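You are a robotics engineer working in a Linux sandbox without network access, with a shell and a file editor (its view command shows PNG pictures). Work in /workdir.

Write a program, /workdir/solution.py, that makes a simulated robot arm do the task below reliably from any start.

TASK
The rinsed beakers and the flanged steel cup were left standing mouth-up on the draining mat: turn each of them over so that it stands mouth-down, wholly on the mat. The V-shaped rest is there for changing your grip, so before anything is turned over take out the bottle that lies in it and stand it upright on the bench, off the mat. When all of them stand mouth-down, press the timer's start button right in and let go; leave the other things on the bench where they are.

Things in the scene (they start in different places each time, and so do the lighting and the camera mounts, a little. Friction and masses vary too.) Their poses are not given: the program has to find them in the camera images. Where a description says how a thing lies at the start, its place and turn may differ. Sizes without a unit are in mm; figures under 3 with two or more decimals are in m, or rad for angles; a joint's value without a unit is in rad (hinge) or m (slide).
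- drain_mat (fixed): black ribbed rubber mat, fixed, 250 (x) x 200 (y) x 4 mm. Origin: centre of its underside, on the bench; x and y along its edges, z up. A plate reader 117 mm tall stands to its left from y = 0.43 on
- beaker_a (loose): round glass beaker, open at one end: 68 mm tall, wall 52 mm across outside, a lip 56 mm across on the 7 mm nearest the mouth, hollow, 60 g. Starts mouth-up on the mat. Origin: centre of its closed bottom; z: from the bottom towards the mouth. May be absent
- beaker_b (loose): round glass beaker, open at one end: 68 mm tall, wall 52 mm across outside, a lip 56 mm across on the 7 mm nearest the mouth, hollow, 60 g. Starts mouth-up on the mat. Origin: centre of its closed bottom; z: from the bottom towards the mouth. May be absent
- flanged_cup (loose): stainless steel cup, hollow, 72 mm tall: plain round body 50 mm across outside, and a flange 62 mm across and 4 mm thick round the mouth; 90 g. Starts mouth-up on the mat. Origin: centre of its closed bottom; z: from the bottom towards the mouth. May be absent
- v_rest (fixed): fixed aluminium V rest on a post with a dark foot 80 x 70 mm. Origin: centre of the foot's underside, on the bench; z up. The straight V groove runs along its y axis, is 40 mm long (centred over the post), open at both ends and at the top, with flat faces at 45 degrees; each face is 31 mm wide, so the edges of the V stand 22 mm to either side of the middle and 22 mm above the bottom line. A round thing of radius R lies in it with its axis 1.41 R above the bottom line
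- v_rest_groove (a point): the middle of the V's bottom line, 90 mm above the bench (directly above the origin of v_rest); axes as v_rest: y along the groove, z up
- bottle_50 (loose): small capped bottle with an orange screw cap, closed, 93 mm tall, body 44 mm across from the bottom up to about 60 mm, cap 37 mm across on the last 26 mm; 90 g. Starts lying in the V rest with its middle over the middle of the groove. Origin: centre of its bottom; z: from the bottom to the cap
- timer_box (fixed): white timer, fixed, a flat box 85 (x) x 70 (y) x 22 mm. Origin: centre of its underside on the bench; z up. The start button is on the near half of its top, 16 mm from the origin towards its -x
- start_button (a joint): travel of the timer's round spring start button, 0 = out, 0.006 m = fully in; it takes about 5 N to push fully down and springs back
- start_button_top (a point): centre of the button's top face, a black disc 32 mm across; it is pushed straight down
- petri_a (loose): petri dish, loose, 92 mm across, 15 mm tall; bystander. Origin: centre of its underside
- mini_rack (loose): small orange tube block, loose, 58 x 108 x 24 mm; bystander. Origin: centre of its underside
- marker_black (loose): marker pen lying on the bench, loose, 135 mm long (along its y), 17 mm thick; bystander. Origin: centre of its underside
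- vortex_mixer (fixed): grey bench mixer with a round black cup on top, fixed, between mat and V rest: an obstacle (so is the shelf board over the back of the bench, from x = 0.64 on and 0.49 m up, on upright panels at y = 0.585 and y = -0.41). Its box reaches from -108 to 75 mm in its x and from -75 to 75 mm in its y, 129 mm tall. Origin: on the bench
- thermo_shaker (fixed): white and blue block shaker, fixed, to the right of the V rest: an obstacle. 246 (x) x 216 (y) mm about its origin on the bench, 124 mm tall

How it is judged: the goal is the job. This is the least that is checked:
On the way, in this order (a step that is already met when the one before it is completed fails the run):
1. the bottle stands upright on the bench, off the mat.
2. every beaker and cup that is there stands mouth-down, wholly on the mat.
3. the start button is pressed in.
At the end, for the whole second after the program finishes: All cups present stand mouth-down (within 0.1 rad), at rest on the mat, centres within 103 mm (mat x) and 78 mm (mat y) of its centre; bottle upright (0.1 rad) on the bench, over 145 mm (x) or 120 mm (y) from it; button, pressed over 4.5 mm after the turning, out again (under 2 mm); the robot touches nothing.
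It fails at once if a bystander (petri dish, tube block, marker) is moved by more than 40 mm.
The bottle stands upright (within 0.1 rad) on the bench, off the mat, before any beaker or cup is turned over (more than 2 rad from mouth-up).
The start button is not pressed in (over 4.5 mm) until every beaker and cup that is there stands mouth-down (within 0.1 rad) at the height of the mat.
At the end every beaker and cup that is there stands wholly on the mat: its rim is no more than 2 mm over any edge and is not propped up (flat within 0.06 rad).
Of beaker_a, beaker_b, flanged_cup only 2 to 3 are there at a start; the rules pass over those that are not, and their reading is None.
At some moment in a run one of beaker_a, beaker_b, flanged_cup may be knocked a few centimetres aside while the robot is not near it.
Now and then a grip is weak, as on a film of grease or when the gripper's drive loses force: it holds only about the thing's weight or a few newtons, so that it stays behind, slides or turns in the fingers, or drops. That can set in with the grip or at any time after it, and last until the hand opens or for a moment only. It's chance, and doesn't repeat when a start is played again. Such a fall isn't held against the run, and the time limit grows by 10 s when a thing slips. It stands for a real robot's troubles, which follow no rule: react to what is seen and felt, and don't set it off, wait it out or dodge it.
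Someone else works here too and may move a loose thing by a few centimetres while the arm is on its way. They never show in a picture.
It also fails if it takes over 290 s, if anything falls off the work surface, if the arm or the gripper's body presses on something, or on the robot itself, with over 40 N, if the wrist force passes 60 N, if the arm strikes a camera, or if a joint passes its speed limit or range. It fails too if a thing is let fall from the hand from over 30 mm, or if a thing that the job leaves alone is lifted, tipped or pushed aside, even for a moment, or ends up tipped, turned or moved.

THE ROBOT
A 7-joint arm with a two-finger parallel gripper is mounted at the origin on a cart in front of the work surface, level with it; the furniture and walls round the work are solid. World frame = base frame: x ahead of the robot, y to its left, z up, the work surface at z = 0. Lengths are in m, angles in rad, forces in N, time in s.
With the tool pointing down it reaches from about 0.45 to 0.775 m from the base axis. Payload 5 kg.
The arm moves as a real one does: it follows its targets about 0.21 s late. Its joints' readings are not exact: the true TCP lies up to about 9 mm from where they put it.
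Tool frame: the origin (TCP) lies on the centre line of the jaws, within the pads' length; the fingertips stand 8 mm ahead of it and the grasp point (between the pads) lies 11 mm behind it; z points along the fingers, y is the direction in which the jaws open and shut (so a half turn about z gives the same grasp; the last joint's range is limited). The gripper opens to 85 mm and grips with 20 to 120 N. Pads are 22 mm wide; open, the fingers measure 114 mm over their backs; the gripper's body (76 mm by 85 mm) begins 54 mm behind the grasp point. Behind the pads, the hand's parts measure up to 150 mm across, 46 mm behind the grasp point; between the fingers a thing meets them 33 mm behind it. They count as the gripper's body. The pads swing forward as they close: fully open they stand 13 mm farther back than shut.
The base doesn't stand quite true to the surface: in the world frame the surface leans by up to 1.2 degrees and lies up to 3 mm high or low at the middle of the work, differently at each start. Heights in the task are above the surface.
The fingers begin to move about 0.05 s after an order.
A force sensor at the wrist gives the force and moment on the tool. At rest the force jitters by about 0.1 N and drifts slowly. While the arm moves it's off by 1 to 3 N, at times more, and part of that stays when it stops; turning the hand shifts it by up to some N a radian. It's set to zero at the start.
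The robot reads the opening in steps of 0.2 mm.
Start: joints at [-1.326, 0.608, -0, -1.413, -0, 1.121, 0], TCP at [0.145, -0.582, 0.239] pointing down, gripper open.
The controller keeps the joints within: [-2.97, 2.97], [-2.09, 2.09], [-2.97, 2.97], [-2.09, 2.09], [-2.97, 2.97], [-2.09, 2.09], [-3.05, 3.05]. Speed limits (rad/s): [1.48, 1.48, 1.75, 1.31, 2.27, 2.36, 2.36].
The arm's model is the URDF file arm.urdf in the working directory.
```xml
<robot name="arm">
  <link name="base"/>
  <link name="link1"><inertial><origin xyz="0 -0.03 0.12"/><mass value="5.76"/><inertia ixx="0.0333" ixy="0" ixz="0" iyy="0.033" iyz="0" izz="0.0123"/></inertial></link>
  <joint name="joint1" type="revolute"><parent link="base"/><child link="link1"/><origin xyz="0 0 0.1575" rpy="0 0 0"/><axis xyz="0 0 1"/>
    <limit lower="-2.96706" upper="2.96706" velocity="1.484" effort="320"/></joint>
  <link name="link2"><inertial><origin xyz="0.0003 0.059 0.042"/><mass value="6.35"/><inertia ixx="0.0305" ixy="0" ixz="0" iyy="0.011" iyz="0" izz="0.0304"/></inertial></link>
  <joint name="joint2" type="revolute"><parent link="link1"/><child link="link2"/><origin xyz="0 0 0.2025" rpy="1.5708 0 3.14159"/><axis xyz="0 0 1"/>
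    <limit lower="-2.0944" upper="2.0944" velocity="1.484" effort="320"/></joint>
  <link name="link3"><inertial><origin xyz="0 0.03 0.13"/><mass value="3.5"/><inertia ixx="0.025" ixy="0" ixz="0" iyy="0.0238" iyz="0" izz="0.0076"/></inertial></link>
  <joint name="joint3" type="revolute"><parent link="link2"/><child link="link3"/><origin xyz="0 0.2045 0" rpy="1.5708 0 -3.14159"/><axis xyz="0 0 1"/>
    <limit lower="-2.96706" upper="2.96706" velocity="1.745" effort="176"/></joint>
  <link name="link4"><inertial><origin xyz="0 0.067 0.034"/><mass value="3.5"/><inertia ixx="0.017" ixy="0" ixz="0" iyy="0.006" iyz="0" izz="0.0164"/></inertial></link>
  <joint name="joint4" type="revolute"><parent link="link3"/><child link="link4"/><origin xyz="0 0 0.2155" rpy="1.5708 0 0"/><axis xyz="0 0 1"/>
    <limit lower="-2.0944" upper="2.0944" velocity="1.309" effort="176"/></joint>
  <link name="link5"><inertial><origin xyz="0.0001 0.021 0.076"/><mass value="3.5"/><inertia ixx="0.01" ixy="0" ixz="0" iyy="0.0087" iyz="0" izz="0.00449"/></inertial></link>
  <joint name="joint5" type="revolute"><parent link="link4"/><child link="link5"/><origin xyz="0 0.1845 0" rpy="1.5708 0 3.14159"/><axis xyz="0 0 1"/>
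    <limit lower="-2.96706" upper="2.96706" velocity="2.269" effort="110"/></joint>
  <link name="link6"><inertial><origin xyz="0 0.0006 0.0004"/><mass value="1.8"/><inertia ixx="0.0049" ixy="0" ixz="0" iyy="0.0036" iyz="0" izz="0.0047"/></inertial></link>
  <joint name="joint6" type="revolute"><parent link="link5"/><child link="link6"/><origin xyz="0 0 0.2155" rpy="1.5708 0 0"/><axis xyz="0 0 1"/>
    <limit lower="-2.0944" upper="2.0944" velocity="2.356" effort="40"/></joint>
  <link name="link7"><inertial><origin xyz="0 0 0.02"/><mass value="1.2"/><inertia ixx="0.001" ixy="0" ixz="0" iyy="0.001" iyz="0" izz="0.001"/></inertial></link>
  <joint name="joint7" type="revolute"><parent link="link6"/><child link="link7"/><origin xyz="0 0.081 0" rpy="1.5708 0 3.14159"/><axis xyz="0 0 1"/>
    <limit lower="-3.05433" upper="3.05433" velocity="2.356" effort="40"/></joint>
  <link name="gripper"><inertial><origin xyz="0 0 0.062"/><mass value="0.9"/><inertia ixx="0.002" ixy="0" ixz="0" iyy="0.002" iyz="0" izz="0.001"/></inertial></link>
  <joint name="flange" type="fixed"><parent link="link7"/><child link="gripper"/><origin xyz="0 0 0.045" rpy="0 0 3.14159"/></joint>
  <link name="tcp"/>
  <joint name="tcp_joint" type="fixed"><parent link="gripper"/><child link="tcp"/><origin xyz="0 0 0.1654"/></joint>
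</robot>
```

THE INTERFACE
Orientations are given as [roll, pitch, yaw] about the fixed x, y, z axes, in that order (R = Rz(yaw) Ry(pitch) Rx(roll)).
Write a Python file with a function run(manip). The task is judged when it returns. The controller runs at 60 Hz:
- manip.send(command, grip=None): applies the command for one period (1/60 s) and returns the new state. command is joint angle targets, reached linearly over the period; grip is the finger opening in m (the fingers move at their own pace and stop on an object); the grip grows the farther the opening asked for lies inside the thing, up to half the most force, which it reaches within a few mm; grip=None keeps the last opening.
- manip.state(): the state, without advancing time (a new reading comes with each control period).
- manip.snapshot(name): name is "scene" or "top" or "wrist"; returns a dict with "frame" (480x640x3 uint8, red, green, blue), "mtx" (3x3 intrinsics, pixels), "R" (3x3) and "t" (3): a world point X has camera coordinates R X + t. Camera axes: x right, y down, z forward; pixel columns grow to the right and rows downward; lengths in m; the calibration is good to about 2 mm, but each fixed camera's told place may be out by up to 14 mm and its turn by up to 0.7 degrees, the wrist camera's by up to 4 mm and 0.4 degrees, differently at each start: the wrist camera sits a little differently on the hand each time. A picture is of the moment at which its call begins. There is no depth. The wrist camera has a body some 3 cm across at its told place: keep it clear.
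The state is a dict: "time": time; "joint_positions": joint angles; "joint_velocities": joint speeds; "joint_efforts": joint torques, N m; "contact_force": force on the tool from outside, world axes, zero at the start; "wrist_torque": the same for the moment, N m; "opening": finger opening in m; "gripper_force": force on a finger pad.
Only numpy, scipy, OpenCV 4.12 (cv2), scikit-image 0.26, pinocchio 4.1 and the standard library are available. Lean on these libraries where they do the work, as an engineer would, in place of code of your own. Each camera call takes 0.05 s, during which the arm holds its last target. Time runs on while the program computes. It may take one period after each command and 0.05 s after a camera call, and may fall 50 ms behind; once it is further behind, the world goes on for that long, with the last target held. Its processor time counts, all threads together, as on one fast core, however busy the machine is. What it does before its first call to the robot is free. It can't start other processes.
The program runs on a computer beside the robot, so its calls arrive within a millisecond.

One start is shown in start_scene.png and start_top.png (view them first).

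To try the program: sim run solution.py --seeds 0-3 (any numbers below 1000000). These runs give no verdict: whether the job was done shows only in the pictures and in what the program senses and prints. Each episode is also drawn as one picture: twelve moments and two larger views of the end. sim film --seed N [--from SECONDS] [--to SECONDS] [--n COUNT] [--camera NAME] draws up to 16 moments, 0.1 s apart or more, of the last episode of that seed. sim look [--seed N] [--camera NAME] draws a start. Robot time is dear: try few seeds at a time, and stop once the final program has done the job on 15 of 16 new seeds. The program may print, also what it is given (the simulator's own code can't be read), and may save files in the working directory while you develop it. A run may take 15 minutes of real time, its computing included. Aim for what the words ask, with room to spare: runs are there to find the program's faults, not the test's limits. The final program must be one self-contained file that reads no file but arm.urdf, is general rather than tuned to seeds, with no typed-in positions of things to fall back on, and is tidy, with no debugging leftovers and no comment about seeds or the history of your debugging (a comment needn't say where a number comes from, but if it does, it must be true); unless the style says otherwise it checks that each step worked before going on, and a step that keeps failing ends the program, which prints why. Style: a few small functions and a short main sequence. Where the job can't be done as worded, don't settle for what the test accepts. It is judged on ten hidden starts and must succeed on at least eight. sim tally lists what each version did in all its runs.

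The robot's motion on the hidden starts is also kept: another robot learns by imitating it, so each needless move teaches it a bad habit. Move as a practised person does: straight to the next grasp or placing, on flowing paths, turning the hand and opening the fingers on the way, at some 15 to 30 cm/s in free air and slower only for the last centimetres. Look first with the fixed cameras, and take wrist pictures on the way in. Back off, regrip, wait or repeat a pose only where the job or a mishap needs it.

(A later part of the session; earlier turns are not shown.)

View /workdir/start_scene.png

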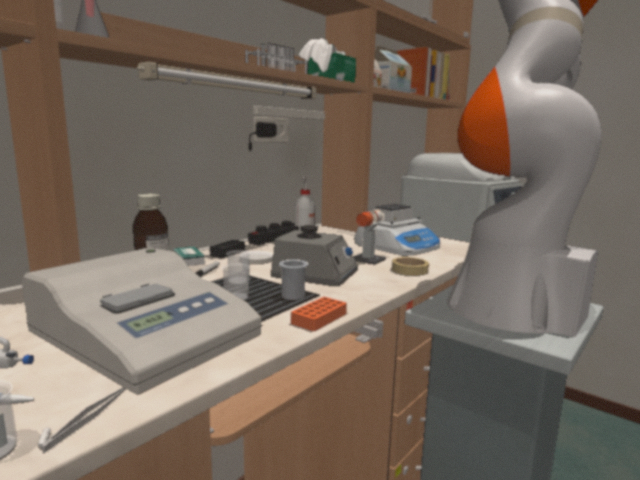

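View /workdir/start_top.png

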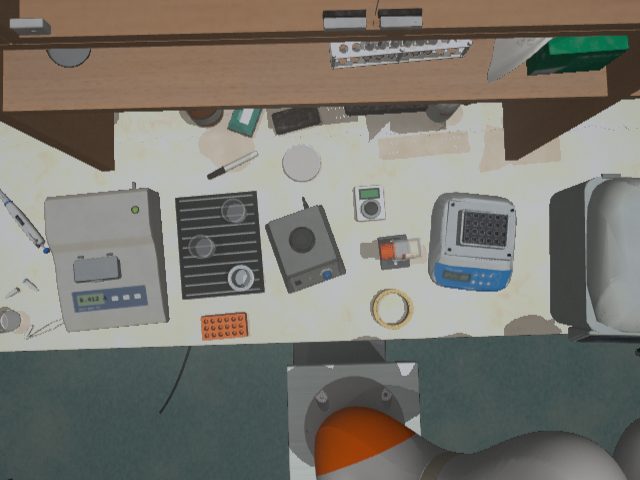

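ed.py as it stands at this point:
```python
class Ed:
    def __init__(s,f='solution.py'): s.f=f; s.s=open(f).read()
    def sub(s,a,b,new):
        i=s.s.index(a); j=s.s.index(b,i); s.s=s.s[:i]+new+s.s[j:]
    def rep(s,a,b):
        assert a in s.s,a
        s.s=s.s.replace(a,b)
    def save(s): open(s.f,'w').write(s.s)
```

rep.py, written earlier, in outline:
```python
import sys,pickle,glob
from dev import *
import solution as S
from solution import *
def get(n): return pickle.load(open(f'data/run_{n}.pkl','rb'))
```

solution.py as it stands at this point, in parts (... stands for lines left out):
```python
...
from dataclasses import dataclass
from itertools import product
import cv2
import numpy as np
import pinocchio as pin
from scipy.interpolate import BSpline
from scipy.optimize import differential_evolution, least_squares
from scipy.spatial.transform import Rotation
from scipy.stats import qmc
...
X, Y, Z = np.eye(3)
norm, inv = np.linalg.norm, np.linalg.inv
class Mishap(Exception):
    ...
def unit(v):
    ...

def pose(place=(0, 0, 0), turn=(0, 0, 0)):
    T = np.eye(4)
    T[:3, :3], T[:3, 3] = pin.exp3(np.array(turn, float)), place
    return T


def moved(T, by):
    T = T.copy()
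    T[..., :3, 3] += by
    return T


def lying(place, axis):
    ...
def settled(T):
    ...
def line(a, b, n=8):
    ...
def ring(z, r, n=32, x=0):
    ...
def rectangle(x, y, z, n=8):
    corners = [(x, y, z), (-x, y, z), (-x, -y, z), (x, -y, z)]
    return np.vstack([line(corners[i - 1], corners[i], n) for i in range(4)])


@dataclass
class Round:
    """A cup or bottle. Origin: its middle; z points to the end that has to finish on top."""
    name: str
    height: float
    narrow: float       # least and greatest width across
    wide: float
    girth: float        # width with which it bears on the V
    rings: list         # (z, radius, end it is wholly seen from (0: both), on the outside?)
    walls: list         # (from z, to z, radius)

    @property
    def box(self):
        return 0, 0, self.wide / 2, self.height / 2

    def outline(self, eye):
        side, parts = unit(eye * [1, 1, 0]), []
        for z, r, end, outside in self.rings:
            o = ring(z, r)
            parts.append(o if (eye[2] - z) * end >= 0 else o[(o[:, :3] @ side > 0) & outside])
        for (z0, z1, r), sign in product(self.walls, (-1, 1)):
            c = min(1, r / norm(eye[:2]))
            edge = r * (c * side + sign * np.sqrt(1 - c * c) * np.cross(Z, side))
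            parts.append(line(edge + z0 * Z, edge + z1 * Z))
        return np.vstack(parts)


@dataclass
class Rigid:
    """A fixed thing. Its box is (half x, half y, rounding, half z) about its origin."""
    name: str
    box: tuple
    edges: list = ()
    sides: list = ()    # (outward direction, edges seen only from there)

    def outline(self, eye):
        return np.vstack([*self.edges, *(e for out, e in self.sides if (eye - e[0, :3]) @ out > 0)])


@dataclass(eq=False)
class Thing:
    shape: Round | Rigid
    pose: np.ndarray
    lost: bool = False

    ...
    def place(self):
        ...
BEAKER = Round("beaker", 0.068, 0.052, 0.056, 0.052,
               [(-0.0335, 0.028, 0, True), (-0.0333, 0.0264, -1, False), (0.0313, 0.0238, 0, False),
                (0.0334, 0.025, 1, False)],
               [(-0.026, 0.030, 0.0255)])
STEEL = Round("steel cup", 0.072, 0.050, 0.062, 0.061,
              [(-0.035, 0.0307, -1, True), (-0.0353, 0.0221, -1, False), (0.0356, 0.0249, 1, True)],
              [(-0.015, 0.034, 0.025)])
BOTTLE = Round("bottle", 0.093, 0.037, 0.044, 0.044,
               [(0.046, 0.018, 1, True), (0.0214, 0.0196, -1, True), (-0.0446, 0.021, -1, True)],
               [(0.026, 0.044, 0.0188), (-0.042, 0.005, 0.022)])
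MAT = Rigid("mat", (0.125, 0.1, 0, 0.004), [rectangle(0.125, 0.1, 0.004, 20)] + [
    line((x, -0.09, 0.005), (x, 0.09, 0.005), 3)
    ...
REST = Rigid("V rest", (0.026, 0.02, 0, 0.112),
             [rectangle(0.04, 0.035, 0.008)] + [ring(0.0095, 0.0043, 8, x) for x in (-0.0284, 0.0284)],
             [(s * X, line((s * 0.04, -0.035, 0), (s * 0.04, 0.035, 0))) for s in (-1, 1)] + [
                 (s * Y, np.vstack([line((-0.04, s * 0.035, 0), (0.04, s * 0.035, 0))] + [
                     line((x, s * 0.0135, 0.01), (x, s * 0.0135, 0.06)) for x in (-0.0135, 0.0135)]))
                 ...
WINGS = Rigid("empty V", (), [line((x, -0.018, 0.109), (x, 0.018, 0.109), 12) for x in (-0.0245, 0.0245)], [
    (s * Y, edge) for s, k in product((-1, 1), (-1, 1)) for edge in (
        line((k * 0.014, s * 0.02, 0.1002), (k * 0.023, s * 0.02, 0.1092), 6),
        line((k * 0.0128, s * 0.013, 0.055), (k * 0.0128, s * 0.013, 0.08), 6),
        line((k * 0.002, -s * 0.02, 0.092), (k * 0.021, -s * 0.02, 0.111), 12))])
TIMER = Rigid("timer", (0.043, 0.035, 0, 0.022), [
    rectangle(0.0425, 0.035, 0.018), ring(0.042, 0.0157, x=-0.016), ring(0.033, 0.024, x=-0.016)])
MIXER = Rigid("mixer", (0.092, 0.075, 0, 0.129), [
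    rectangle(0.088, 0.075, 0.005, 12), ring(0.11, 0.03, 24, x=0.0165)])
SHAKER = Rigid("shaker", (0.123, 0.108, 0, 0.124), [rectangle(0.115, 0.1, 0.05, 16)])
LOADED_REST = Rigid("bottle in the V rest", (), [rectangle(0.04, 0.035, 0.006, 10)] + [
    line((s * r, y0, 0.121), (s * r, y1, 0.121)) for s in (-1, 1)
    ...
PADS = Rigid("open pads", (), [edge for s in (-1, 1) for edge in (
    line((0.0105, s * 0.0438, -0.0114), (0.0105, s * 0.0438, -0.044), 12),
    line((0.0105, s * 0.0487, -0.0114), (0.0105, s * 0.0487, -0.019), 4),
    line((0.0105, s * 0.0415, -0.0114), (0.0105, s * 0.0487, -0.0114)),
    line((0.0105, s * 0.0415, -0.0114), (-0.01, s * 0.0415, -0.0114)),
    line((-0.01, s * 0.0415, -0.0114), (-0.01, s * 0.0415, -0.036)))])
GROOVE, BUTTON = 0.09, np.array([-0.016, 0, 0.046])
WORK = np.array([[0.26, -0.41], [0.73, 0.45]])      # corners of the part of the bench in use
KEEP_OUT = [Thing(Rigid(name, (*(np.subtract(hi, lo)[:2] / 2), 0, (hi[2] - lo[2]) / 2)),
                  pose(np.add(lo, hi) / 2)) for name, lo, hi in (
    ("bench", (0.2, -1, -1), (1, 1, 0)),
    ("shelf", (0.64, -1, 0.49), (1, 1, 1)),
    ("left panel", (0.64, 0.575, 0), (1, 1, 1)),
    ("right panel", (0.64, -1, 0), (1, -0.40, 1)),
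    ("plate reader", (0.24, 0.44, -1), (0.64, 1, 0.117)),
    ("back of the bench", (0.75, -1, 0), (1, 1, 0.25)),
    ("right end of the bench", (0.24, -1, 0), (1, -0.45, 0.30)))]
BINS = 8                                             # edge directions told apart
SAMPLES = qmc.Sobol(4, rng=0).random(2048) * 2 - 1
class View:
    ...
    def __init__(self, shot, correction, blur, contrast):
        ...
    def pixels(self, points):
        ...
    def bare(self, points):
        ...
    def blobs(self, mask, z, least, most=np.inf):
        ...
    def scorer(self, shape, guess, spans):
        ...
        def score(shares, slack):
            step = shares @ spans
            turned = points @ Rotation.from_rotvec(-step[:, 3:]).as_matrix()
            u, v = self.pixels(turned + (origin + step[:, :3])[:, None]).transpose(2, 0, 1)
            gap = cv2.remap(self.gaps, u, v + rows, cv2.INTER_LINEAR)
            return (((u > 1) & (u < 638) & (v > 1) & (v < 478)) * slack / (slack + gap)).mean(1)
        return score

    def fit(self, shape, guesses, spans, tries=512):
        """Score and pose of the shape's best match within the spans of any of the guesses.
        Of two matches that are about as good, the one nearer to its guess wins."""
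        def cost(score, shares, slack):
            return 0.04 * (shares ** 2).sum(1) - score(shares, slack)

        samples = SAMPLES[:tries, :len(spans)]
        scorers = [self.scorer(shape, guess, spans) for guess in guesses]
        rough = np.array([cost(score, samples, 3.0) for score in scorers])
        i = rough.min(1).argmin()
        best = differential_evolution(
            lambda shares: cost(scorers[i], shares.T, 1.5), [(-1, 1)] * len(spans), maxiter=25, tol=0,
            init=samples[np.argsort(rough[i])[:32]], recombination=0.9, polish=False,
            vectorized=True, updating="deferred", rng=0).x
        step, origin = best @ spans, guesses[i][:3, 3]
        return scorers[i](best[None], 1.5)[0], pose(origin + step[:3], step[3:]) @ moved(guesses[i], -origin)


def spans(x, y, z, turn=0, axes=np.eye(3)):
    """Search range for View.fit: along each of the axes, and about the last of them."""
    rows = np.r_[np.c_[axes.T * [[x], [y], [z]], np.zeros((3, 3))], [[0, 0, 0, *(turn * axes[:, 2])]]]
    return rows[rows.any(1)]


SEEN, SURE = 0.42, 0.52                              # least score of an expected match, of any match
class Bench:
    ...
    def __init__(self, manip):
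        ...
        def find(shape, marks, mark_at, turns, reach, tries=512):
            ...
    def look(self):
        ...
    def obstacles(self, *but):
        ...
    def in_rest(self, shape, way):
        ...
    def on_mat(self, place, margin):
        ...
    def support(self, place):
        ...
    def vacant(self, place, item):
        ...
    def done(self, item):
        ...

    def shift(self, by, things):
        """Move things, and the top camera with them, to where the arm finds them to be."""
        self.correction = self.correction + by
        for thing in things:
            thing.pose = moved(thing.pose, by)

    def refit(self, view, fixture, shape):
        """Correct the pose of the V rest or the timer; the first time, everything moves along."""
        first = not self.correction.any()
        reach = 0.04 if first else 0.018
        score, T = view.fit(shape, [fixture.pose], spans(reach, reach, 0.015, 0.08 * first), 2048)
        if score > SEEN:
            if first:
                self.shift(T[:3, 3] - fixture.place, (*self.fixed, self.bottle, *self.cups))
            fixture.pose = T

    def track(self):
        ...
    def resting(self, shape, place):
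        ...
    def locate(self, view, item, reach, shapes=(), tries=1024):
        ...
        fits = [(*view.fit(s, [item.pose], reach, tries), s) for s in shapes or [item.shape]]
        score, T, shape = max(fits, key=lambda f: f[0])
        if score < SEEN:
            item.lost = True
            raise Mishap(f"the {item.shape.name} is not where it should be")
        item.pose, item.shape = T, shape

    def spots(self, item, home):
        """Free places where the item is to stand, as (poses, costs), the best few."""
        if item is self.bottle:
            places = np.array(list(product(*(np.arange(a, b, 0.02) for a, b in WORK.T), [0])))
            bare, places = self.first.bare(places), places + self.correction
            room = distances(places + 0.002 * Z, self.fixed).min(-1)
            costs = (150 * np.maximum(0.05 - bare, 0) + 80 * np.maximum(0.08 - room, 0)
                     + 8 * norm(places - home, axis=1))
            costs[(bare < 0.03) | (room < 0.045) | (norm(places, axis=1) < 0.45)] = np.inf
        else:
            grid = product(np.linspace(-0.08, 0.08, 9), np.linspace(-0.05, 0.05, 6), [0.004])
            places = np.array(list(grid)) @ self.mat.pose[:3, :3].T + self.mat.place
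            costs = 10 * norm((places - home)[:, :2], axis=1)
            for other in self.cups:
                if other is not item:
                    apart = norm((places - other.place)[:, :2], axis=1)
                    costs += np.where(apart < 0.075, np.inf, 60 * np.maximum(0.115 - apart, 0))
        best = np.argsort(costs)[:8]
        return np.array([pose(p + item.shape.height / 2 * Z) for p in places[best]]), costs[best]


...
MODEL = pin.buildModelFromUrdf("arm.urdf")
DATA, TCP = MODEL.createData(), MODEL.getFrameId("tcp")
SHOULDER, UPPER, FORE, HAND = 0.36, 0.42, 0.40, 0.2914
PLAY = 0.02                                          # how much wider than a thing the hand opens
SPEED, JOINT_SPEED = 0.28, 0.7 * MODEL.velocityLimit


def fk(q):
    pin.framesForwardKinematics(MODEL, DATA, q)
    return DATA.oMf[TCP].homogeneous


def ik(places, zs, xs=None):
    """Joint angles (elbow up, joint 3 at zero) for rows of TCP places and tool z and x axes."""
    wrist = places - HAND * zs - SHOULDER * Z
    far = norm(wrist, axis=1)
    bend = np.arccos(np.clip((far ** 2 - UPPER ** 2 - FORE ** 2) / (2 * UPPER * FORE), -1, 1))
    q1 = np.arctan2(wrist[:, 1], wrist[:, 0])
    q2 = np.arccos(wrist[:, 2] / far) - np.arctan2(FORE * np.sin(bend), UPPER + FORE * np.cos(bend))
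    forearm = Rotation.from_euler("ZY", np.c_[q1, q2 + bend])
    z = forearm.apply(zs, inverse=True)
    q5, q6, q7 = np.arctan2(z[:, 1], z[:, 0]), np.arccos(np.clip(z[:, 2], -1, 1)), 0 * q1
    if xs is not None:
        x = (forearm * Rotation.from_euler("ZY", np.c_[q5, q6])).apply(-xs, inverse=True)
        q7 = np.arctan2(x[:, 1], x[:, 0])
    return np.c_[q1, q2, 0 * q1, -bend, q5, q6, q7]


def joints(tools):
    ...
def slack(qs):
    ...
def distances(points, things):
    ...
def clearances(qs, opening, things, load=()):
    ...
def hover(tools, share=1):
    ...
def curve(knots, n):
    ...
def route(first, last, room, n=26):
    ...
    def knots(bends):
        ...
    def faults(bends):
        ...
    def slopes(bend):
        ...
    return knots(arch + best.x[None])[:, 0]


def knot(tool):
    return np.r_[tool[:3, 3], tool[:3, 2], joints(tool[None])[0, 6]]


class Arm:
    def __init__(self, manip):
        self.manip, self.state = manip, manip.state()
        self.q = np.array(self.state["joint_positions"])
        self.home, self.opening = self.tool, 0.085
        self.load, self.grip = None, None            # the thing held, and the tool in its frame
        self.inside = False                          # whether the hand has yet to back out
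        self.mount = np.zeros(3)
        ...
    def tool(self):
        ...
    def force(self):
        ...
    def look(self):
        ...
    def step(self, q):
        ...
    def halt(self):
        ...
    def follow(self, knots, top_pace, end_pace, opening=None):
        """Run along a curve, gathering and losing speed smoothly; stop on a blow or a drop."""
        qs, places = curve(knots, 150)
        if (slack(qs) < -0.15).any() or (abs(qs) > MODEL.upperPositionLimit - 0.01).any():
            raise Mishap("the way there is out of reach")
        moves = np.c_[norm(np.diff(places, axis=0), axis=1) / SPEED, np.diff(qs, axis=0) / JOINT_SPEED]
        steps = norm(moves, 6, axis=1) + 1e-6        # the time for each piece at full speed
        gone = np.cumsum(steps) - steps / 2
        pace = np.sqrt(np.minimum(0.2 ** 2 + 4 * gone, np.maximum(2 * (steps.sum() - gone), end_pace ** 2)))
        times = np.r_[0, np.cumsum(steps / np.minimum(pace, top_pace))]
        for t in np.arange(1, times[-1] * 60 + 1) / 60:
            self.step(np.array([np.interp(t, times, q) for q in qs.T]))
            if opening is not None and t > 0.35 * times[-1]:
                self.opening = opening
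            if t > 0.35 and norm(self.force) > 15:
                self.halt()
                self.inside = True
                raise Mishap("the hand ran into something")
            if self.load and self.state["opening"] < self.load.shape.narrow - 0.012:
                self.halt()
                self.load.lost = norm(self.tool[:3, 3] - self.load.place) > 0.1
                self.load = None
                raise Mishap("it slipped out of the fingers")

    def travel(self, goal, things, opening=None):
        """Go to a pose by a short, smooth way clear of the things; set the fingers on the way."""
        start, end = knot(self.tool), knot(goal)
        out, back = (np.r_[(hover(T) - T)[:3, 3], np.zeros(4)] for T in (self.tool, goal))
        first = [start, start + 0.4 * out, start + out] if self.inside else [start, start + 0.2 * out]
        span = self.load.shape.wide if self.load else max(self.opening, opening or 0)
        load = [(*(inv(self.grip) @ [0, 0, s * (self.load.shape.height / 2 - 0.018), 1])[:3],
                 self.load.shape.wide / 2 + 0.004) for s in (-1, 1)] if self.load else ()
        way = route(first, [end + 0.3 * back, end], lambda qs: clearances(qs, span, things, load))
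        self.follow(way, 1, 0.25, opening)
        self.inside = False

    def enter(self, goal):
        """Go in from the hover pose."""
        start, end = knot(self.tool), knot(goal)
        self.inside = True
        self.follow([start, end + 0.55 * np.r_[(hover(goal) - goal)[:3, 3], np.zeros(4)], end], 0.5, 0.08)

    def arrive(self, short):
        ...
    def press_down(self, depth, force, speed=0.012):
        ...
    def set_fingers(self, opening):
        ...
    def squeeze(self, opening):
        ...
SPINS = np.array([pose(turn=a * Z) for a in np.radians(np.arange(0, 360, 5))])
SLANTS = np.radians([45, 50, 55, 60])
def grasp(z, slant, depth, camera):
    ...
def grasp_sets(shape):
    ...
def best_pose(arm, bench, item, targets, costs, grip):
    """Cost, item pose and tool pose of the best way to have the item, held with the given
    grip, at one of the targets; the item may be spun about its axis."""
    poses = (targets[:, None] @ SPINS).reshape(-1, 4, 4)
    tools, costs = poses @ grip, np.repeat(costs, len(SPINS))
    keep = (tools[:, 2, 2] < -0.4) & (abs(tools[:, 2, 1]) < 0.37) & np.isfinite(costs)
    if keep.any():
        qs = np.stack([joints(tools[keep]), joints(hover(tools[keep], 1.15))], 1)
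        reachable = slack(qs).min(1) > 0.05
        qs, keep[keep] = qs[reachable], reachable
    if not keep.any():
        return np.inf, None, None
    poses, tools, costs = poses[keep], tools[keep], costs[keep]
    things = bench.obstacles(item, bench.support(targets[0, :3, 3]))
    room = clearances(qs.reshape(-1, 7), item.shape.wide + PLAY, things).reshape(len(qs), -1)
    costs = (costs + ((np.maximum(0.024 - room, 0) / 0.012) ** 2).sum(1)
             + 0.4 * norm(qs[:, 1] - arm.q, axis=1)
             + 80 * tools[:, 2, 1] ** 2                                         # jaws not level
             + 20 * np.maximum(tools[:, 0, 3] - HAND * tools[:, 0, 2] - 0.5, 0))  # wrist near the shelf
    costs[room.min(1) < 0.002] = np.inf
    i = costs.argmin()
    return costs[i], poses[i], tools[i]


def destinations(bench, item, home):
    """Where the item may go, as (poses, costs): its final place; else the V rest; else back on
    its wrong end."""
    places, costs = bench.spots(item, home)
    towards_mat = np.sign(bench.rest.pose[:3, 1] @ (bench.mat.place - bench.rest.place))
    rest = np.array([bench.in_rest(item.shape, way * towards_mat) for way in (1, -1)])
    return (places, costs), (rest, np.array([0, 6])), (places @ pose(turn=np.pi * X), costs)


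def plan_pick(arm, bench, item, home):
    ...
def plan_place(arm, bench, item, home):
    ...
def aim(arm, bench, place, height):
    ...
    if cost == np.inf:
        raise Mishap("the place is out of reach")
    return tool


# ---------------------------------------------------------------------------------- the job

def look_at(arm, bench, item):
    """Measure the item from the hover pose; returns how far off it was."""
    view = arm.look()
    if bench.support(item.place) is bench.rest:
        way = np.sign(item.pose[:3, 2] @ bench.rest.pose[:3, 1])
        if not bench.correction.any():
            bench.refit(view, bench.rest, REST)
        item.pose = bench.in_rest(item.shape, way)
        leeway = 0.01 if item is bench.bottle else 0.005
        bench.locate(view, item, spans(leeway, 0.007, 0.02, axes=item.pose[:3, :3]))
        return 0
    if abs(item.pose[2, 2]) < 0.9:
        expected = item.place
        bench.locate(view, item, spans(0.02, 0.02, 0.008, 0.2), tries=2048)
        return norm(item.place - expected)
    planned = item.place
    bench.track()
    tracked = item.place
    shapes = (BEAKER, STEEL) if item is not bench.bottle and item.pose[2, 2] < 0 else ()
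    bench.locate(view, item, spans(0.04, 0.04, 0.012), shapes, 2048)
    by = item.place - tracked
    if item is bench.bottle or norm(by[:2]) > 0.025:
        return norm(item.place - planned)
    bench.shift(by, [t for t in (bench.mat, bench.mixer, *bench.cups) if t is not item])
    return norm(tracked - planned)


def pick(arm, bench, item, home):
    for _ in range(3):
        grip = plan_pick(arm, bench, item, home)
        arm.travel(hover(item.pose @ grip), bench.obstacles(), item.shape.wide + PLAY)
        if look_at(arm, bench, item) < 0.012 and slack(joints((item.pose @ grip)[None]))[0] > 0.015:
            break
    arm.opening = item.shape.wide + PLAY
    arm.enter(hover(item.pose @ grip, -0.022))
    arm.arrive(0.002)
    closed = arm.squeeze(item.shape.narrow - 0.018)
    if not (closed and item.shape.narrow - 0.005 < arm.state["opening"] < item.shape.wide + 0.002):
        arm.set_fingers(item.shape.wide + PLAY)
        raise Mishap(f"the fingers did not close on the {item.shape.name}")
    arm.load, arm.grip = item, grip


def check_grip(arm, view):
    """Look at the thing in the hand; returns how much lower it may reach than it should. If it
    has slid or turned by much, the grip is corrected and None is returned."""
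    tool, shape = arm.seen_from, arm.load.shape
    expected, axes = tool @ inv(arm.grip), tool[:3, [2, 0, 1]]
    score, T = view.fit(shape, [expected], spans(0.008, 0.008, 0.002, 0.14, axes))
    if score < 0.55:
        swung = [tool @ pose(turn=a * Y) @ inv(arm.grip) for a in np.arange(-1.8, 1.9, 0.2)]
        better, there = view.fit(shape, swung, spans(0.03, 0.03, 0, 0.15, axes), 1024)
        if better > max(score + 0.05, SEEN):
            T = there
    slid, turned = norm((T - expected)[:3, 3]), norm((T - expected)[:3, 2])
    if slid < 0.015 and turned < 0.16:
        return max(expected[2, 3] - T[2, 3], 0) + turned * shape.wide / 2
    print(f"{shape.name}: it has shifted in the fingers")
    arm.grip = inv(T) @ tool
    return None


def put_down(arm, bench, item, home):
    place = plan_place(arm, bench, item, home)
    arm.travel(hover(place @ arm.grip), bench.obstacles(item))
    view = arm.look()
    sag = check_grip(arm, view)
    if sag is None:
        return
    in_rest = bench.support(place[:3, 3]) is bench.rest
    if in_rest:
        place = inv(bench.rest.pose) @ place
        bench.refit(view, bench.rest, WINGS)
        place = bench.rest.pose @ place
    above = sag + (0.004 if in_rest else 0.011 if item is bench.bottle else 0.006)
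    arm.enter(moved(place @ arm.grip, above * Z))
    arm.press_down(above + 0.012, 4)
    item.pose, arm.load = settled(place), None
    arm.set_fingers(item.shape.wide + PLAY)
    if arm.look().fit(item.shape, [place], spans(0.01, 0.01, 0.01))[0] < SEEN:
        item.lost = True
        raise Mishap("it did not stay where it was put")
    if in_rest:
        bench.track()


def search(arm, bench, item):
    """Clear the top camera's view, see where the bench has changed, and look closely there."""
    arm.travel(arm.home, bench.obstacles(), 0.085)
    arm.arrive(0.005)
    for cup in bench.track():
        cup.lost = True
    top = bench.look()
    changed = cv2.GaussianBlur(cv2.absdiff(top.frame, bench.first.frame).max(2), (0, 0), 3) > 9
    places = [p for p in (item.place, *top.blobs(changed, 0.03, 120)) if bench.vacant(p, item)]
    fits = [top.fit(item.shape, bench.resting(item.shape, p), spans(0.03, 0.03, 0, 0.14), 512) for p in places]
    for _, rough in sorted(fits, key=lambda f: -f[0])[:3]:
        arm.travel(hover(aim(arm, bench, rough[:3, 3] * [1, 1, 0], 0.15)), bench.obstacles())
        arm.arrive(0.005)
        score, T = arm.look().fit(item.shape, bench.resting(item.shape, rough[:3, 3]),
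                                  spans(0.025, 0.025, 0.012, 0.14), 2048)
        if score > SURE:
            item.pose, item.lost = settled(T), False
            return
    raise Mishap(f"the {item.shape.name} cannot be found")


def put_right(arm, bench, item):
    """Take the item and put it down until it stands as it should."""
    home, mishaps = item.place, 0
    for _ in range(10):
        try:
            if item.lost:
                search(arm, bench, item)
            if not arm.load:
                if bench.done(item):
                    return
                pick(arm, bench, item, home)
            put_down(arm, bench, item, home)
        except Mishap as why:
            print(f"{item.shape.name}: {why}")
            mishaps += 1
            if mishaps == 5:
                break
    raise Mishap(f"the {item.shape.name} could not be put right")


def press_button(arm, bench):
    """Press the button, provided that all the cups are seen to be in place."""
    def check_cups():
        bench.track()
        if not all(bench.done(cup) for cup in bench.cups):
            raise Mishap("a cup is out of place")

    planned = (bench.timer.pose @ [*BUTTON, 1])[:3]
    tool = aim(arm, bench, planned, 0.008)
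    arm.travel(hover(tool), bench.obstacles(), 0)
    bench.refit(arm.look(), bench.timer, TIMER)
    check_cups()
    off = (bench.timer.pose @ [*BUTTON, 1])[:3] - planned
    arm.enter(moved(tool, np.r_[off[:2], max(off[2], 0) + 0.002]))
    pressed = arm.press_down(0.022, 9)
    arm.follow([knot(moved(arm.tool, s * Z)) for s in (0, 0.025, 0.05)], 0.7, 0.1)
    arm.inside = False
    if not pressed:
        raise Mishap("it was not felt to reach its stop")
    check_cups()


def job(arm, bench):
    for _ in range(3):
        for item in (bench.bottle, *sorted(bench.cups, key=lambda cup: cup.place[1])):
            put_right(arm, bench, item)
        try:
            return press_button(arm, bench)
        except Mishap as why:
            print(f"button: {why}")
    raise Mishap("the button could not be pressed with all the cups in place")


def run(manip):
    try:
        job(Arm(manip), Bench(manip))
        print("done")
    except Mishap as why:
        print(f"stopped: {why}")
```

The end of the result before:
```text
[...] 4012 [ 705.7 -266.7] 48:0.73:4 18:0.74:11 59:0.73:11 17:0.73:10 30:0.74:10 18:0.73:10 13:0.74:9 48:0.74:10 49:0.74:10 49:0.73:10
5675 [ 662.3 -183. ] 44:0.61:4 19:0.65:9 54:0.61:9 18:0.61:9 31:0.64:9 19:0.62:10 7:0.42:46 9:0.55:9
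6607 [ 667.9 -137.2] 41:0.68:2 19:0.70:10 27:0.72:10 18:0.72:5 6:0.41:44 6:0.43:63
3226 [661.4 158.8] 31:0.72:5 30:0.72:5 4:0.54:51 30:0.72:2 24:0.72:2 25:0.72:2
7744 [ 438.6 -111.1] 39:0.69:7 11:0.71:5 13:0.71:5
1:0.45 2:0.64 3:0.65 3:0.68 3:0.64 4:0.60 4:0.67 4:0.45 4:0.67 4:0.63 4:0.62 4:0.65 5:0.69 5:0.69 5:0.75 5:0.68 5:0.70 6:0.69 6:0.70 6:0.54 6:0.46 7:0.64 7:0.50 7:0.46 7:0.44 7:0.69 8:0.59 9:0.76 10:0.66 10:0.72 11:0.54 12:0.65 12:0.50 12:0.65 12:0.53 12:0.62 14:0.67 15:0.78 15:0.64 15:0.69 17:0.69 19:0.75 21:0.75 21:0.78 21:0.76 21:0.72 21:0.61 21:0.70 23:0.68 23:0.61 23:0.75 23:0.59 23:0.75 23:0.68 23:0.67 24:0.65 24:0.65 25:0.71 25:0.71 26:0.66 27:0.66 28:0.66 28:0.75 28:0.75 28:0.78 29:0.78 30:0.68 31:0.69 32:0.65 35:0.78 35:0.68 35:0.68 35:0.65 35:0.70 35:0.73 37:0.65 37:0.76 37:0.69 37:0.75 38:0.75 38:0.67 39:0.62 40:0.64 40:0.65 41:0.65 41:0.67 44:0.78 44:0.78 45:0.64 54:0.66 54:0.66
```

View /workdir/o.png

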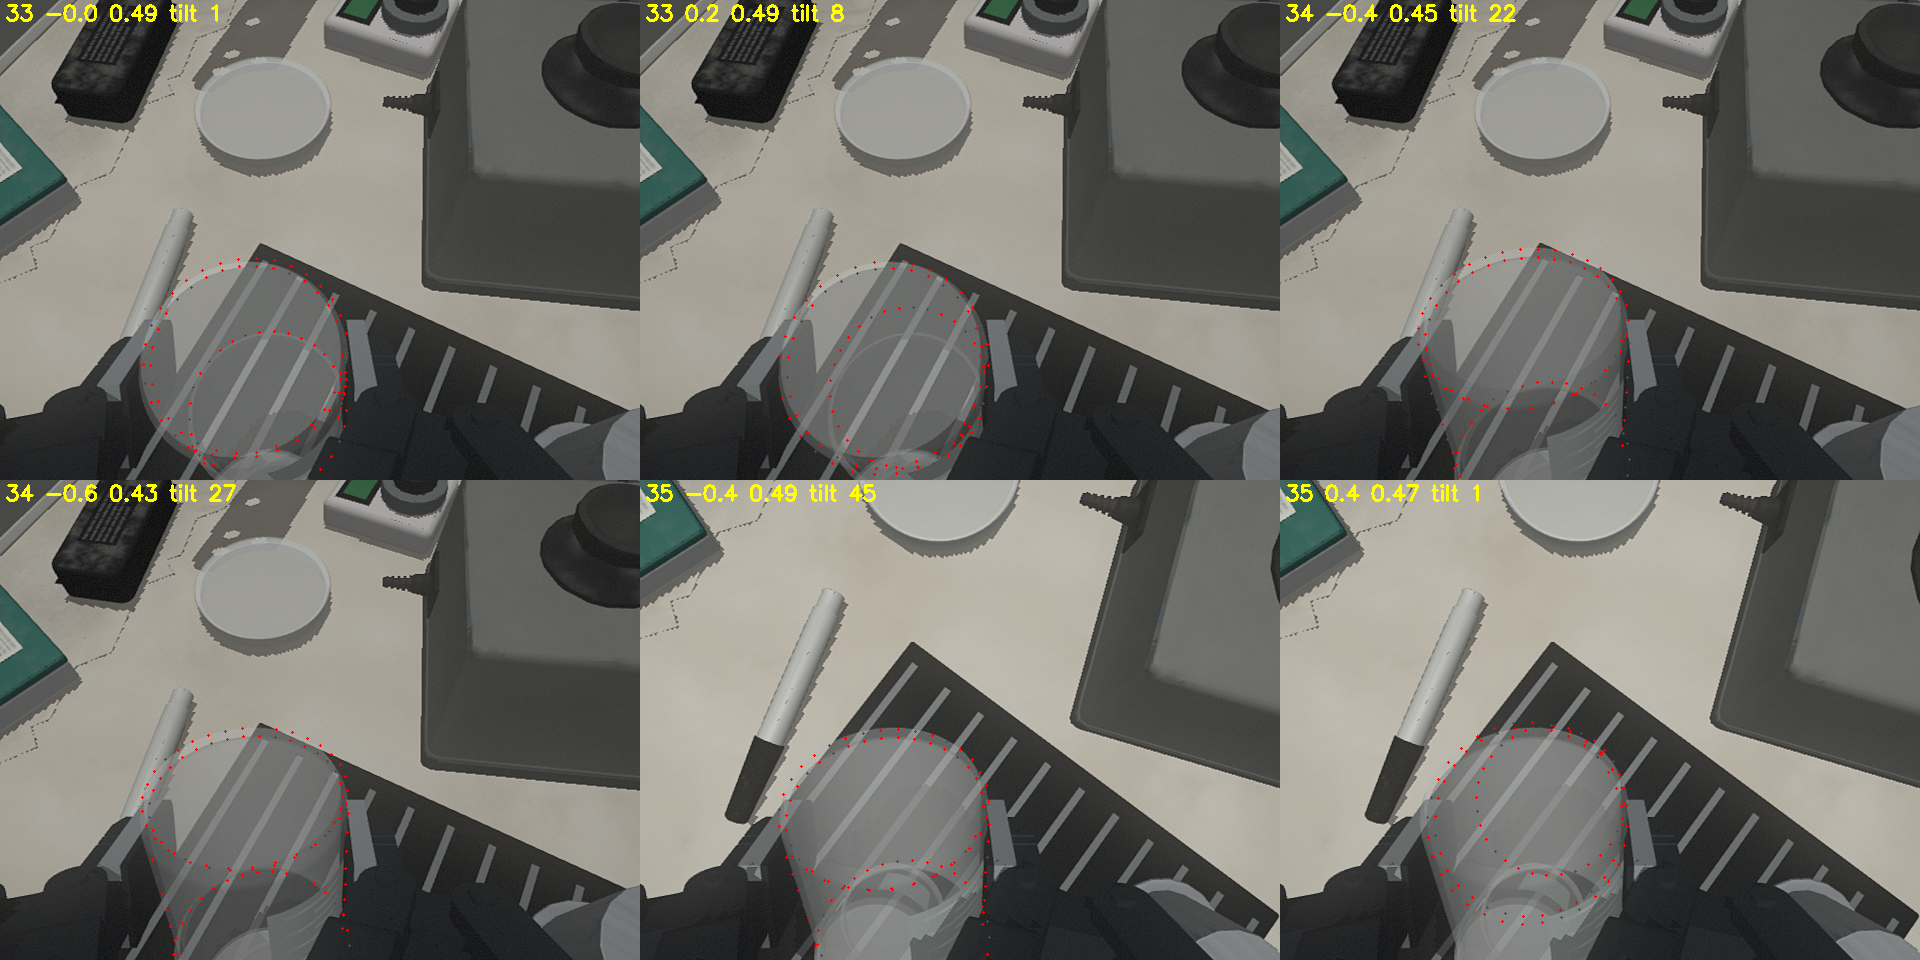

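```bash
cd /workdir && cat > e1.py <<'EOF'
from ed import Ed
e=Ed()
e.rep('''    lost: bool = False
''','''    lost: bool = False      # its whereabouts are not known
    mishaps: int = 0
''')
e.rep('''            return (((u > 1) & (u < 638) & (v > 1) & (v < 478)) * slack / (slack + gap)).mean(1)
''','''            return np.where((u > 1) & (u < 638) & (v > 1) & (v < 478), slack / (slack + gap), 0.25).mean(1)
''')
e.sub('    def fit(self, shape, guesses','def spans(x','''    def fit(self, shape, guesses, spans, tries=512):
        """Score and pose of the shape's best match within the spans of any of the guesses.
        Of two matches that are about as good, the one nearer to its guess wins."""
        def cost(shares, score, slack):
            return 0.04 * (shares ** 2).sum(0) - score(shares.T, slack)

        samples = SAMPLES[:tries, :len(spans)]
        scorers = [self.scorer(shape, guess, spans) for guess in guesses]
        rough = np.array([cost(samples.T, score, 3.0) for score in scorers])
        refined = {i: differential_evolution(
            cost, [(-1, 1)] * len(spans), (scorers[i], 1.5), maxiter=25, tol=0, recombination=0.9,
            init=samples[np.argsort(rough[i])[:32]], polish=False, vectorized=True, updating="deferred",
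            rng=0) for i in np.argsort(rough.min(1))[:4]}
        i = min(refined, key=lambda i: refined[i].fun)
        step, origin = refined[i].x @ spans, guesses[i][:3, 3]
        T = pose(origin + step[:3], step[3:]) @ moved(guesses[i], -origin)
        return scorers[i](refined[i].x[None], 1.5)[0], T


''')
e.sub('    def refit(self','    def spots(self','''    def refit(self, view, fixture, shape, reach):
        """Correct the pose of the V rest or the timer; the first time, everything moves along."""
        score, T = view.fit(shape, [fixture.pose], reach, 2048)
        if score > SEEN:
            if not self.correction.any():
                self.shift(T[:3, 3] - fixture.place, (*self.fixed, self.bottle, *self.cups))
            fixture.pose = T

    def track(self):
        """Follow, with the top camera, standing things that have been moved or have fallen."""
        q, top = self.manip.state()["joint_positions"], self.look()
        for item in (self.bottle, *self.cups):
            if not item.lost and abs(item.pose[2, 2]) > 0.9:
                score, T = top.fit(item.shape, [item.pose], spans(0.06, 0.06, 0), 1024)
                hidden = in_the_way(q, item.place, top.eye)
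                if score > SURE + 0.06 * hidden and self.vacant(T[:3, 3], item):
                    item.pose = T
                elif not hidden:
                    item.lost = True

    def resting(self, shape, place):
        """All the ways in which a thing can have come to rest near a place."""
        floor, poses = np.r_[place[:2], self.mat.place[2] + 0.002], []
        if distances(floor, self.fixed[1:]).min() > 0.01:
            poses += [pose(floor + shape.height / 2 * Z, a * X) for a in (0, np.pi)]
            poses += [lying(floor + shape.girth / 2 * Z, spin[:3, 0]) for spin in SPINS[::3]]
        if norm((place - self.rest.place)[:2]) < 0.06:
            poses += [self.in_rest(shape, way) for way in (1, -1)]
        return poses

    def locate(self, view, item, reach, shapes=(), tries=1024):
        """Find a loose thing near its last known pose; after a mishap it may be end for end."""
        guesses = [item.pose, item.pose @ FLIP] if item.mishaps else [item.pose]
        fits = [(*view.fit(s, guesses, reach, tries), s) for s in shapes or [item.shape]]
        score, T, shape = max(fits, key=lambda f: f[0])
        if score < SEEN + 0.05 * bool(item.mishaps):
            item.lost = True
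            raise Mishap("it is not where it should be")
        item.pose, item.shape = T, shape

''')
e.rep('''def moved(T, by):''','''FLIP = pose(turn=np.pi * X)


def moved(T, by):''')
e.rep("(places @ pose(turn=np.pi * X), costs)","(places @ FLIP, costs)")
e.rep('''def ik(places''','''def in_the_way(q, place, eye):
    """Whether the arm may hide a place from a camera."""
    spine = [fk(np.array(q))[:3, 3]] + [DATA.oMi[i].translation for i in (6, 4, 2)]
    points = np.linspace(spine[:-1], spine[1:], 8)
    return norm(np.cross(points - place, unit(eye - place)), axis=-1).min() < 0.145


def ik(places''')
e.rep("if t > 0.35 and norm(self.force) > 15:","if norm(self.force) > 15 and (t > 0.35 or not self.inside):")
e.rep('''        self.inside = True
        self.follow([start, end + 0.55 * np.r_[(hover(goal) - goal)[:3, 3], np.zeros(4)], end], 0.5, 0.08)
''','''        self.follow([start, end + 0.55 * way_out(goal), end], 0.5, 0.08)
        self.inside = True
''')
e.rep('''        start, end = knot(self.tool), knot(goal)
        out, back = (np.r_[(hover(T) - T)[:3, 3], np.zeros(4)] for T in (self.tool, goal))
''','''        start, out, end, back = knot(self.tool), way_out(self.tool), knot(goal), way_out(goal)
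''')
e.rep('''class Arm:
''','''def way_out(tool):
    """The step, as a knot, from a tool pose to its hover pose."""
    return np.r_[(hover(tool) - tool)[:3, 3], np.zeros(4)]


class Arm:
''')
e.rep('''                self.load.lost = norm(self.tool[:3, 3] - self.load.place) > 0.1
                self.load = None
''','''                self.load.lost = norm(self.tool[:3, 3] - self.load.place) > 0.1
                self.load, self.inside = None, True
''')
e.rep('''    room = clearances(qs.reshape(-1, 7), item.shape.wide + PLAY, things).reshape(len(qs), -1)
''','''    carried = poses[:, None, :3, 3] + (hover(tools) - tools)[:, None, :3, 3] * [[0.55], [0.8], [1.1]]
    room = np.c_[clearances(qs.reshape(-1, 7), item.shape.wide + PLAY, things).reshape(len(qs), -1),
                 distances(carried - 0.02 * Z, things).min(-1) - item.shape.wide / 2]
''')
e.sub('def look_at','def press_button','''def look_at(arm, bench, item):
    """Measure the item from the hover pose; returns whether it is about as it was expected."""
    view, expected = arm.look(), item.pose
    if bench.support(item.place) is bench.rest:
        if not bench.correction.any():
            bench.refit(view, bench.rest, REST, spans(0.04, 0.04, 0.015, 0.08))
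        item.pose = expected = bench.in_rest(item.shape, np.sign(item.pose[:3, 2] @ bench.rest.pose[:3, 1]))
        bench.locate(view, item, spans(0.006, 0.007, 0.022, axes=item.pose[:3, :3]))
    elif abs(item.pose[2, 2]) < 0.9:
        bench.locate(view, item, spans(0.02, 0.02, 0.006, 0.2), tries=2048)
    elif item is bench.bottle or item.mishaps:
        bench.locate(view, item, spans(0.04, 0.04, 0.005), tries=2048)
    else:
        bench.track()
        tracked, mouth_up = item.place, item.pose[2, 2] < 0
        bench.locate(view, item, spans(0.04, 0.04, 0.012 if mouth_up else 0.004),
                     (BEAKER, STEEL) if mouth_up else (), 2048)
        if norm(item.place - tracked) < 0.025:
            bench.shift(item.place - tracked, {bench.mat, bench.mixer, *bench.cups} - {item})
    item.lost = False
    return norm((item.pose - expected)[:3, 3]) < 0.022 and item.pose[:3, 2] @ expected[:3, 2] > 0.9


def pick(arm, bench, item, home):
    for _ in range(3):
        grip = plan_pick(arm, bench, item, home)
        arm.travel(hover(item.pose @ grip), bench.obstacles(), item.shape.wide + PLAY)
        if look_at(arm, bench, item) and slack(joints((item.pose @ grip)[None]))[0] > 0.015:
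            break
    else:
        raise Mishap("it is never where it was last seen")
    arm.opening = item.shape.wide + PLAY
    arm.enter(hover(item.pose @ grip, -0.022))
    arm.arrive(0.002)
    closed = arm.squeeze(item.shape.narrow - 0.018)
    if not (closed and item.shape.narrow - 0.005 < arm.state["opening"] < item.shape.wide + 0.002):
        arm.set_fingers(item.shape.wide + PLAY)
        raise Mishap("the fingers did not close on it")
    arm.load, arm.grip = item, grip


def check_grip(arm, view):
    """Look at the thing in the hand; returns how much lower it may reach than it should. If it
    has slid or turned by much, the grip is corrected and a Mishap is raised."""
    tool, item = arm.seen_from, arm.load
    expected, axes = tool @ inv(arm.grip), tool[:3, [2, 0, 1]]
    score, T = view.fit(item.shape, [expected], spans(0.008, 0.008, 0.002, 0.14, axes))
    if score < 0.5 or item.mishaps:
        swung = [tool @ pose(-0.012 * Z, a * Y) @ pose(0.012 * Z) @ inv(arm.grip)
                 for a in np.arange(-1.8, 1.9, 0.2)]
        better, there = view.fit(item.shape, swung, spans(0.024, 0.024, 0, 0.15, axes), 1024)
        if better > max(score + 0.04, SEEN):
            T = there
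    slid, turned = norm((T - expected)[:3, 3]), norm((T - expected)[:3, 2])
    if slid > 0.015 or turned > 0.16:
        arm.grip = inv(T) @ tool
        raise Mishap("it has shifted in the fingers")
    return max(expected[2, 3] - T[2, 3], 0) + turned * item.shape.wide / 2


def put_down(arm, bench, item, home):
    place = plan_place(arm, bench, item, home)
    arm.travel(hover(place @ arm.grip), bench.obstacles(item))
    view = arm.look()
    above = check_grip(arm, view) + 0.008 * bool(item.mishaps)
    in_rest = bench.support(place[:3, 3]) is bench.rest
    if in_rest:
        place = inv(bench.rest.pose) @ place
        bench.refit(view, bench.rest, WINGS, spans(0.007, 0.007, 0.006))
        place = bench.rest.pose @ place
    above += 0.004 if in_rest else 0.011 if item is bench.bottle else 0.006
    arm.enter(moved(place @ arm.grip, above * Z))
    arm.press_down(above + 0.012, 4)
    item.pose, arm.load = settled(place), None
    arm.set_fingers(item.shape.wide + PLAY)
    if in_rest:
        bench.track()
    else:
        bench.locate(arm.look(), item, spans(0.012, 0.012, 0.004), tries=512)


def search(arm, bench, item):
    """Clear the top camera's view, see where the bench has changed, and look closely there."""
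    arm.travel(arm.home, bench.obstacles(), 0.085)
    bench.track()
    top, leads = bench.look(), []
    changed = cv2.GaussianBlur(cv2.absdiff(top.frame, bench.first.frame).max(2), (0, 0), 3) > 9
    for place in (item.place, *top.blobs(changed, 0.03, 120)):
        guesses = bench.resting(item.shape, place)
        if guesses and bench.vacant(place, item):
            score, T = top.fit(item.shape, guesses, spans(0.03, 0.03, 0, 0.14))
            before = bench.first.fit(item.shape, [moved(T, -bench.correction)], spans(0.002, 0.002, 0))[0]
            leads.append((score - 0.5 * before, T[:3, 3]))
    for _, place in sorted(leads, key=lambda lead: -lead[0])[:3]:
        guesses = bench.resting(item.shape, place)
        if guesses and bench.vacant(place, item):
            arm.travel(hover(aim(arm, bench, place, 0.12)), bench.obstacles())
            score, T = arm.look().fit(item.shape, guesses, spans(0.025, 0.025, 0.006, 0.14), 2048)
            if score > 0.5 and bench.vacant(T[:3, 3], item):
                item.pose, item.lost = settled(T), False
                return
    raise Mishap("it cannot be found")


def put_right(arm, bench, item):
    """Take the item and put it down until it stands as it should."""
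    home = item.place
    for _ in range(12):
        if not arm.load and bench.done(item):
            return
        try:
            if arm.load:
                put_down(arm, bench, item, home)
            elif item.lost:
                search(arm, bench, item)
            else:
                pick(arm, bench, item, home)
        except Mishap as why:
            print(f"{item.shape.name}: {why}")
            item.mishaps += 1
            if item.mishaps == 7:
                break
    raise Mishap(f"the {item.shape.name} could not be put right")


''')
e.rep("for _ in range(12):\n        if not arm.load","for _ in range(20):\n        if not arm.load")
e.rep("bench.refit(arm.look(), bench.timer, TIMER)","bench.refit(arm.look(), bench.timer, TIMER, spans(0.018, 0.018, 0.008))")
e.sub('def job(','def run(','''def job(arm, bench):
    order = bench.bottle, *sorted(bench.cups, key=lambda cup: cup.place[1])
    for _ in range(3):
        while item := next((item for item in order if not bench.done(item)), None):
            put_right(arm, bench, item)
        try:
            return press_button(arm, bench)
        except Mishap as why:
            print(f"button: {why}")
    raise Mishap("the button could not be pressed with everything in place")


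''')
e.rep('''    def check_cups():
        bench.track()
        if not all(bench.done(cup) for cup in bench.cups):
            raise Mishap("a cup is out of place")
''','''    def check_things():
        bench.track()
        if not all(bench.done(item) for item in (bench.bottle, *bench.cups)):
            raise Mishap("something is out of place")
''')
e.rep("check_cups()","check_things()")
e.rep("provided that all the cups are seen to be in place","provided that everything is seen to be in place")
e.save()
EOF
python e1.py && OMP_NUM_THREADS=1 python t_plan.py 0 20 | cut -c1-110; python - <<'EOF'
from rep import *
import time
r=get('4012'); f33=[f for f in r['fits'] if f['shot']==33][0]
def toolof(r,f): return fk(np.array(r['shots'][f['shot']][1]['joint_positions']))
grip=inv(f33['guesses'][0])@toolof(r,f33)
for s in(33,34,35):
    f=[f for f in r['fits'] if f['shot']==s][0]; v=view(r,f); tool=toolof(r,f); axes=tool[:3,[2,0,1]]
    sw=[tool@pose(-.012*Z,a*Y)@pose(.012*Z)@inv(grip) for a in np.arange(-1.8,1.9,.2)]
    t=time.process_time(); sc,T=v.fit(BEAKER,sw,spans(.024,.024,0,.15,axes),1024); t=time.process_time()-t
    print(s,round(sc,2),round(t,2),pin.log3((inv(tool)@T@grip)[:3,:3]).round(2)*10, v.fit(BEAKER,[tool@inv(grip)],spans(0.008, 0.008, 0.002, 0.14, axes))[0])
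EOF
```

```text
total 38s [ 0.47  -0.109] 0.28 2 [(11, 'goal', ''), (13, 'goal', ''), (19, 'goal', '')]
total 34s [ 0.444 -0.05 ] -0.06 2 [(20, 'goal', ''), (23, 'goal', ''), (23, 'goal', '')]
total 36s [ 0.546 -0.104] 0.24 2 [(15, 'right panel', 'place'), (16, 'goal', ''), (18, 'shelf', 'place')]
total 47s [ 0.438 -0.06 ] -0.01 3 [(7, 'goal', ''), (10, 'goal', ''), (13, 'goal', '')]
total 50s [ 0.469 -0.092] -0.04 3 [(7, 'goal', ''), (14, 'goal', ''), (16, 'goal', '')]
total 50s [ 0.532 -0.108] 0.28 3 [(6, 'goal', ''), (7, 'goal', ''), (9, 'goal', '')]
total 52s [ 0.485 -0.12 ] -0.41 3 [(13, 'shelf', 'pick'), (13, 'shelf', 'pick'), (14, 'goal', '')]
total 50s [ 0.507 -0.104] -0.51 3 [(10, 'goal', ''), (10, 'shelf', 'pick'), (17, 'goal', '')]
total 37s [ 0.479 -0.119] -0.36 2 [(21, 'goal', ''), (21, 'goal', ''), (21, 'mixer', 'pick')]
total 51s [ 0.484 -0.056] 0.48 3 [(8, 'goal', ''), (13, 'goal', ''), (14, 'goal', '')]
total 46s [ 0.419 -0.061] 0.18 3 [(8, 'goal', ''), (13, 'goal', ''), (13, 'goal', '')]
total 37s [ 0.538 -0.121] -0.15 2 [(8, 'goal', ''), (15, 'goal', ''), (16, 'goal', '')]
total 37s [ 0.424 -0.071] 0.38 2 [(13, 'goal', ''), (20, 'goal', ''), (20, 'goal', '')]
total 50s [ 0.488 -0.057] -0.03 3 [(10, 'goal', ''), (16, 'goal', ''), (17, 'goal', '')]
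total 52s [ 0.536 -0.106] -0.03 3 [(10, 'goal', ''), (11, 'goal', ''), (20, 'goal', '')]
total 49s [ 0.46  -0.077] 0.42 3 [(7, 'goal', ''), (7, 'goal', ''), (12, 'goal', '')]
total 48s [ 0.425 -0.056] 0.2 3 [(8, 'goal', ''), (13, 'goal', ''), (15, 'goal', '')]
total 32s [ 0.46  -0.043] 0.12 2 [(22, 'goal', ''), (22, 'mixer', 'place'), (23, 'goal', '')]
total 49s [ 0.497 -0.034] 0.44 3 [(7, 'goal', ''), (12, 'goal', ''), (14, 'goal', '')]
total 49s [ 0.511 -0.091] 0.22 3 [(9, 'goal', ''), (10, 'goal', ''), (14, 'goal', '')]
33 0.51 0.33 [ 0. -0.  0.] 0.50642097
34 0.48 0.33 [ 0.  -3.8  0. ] 0.39218697
35 0.52 0.34 [-0.  -3.7 -0. ] 0.40952277
```

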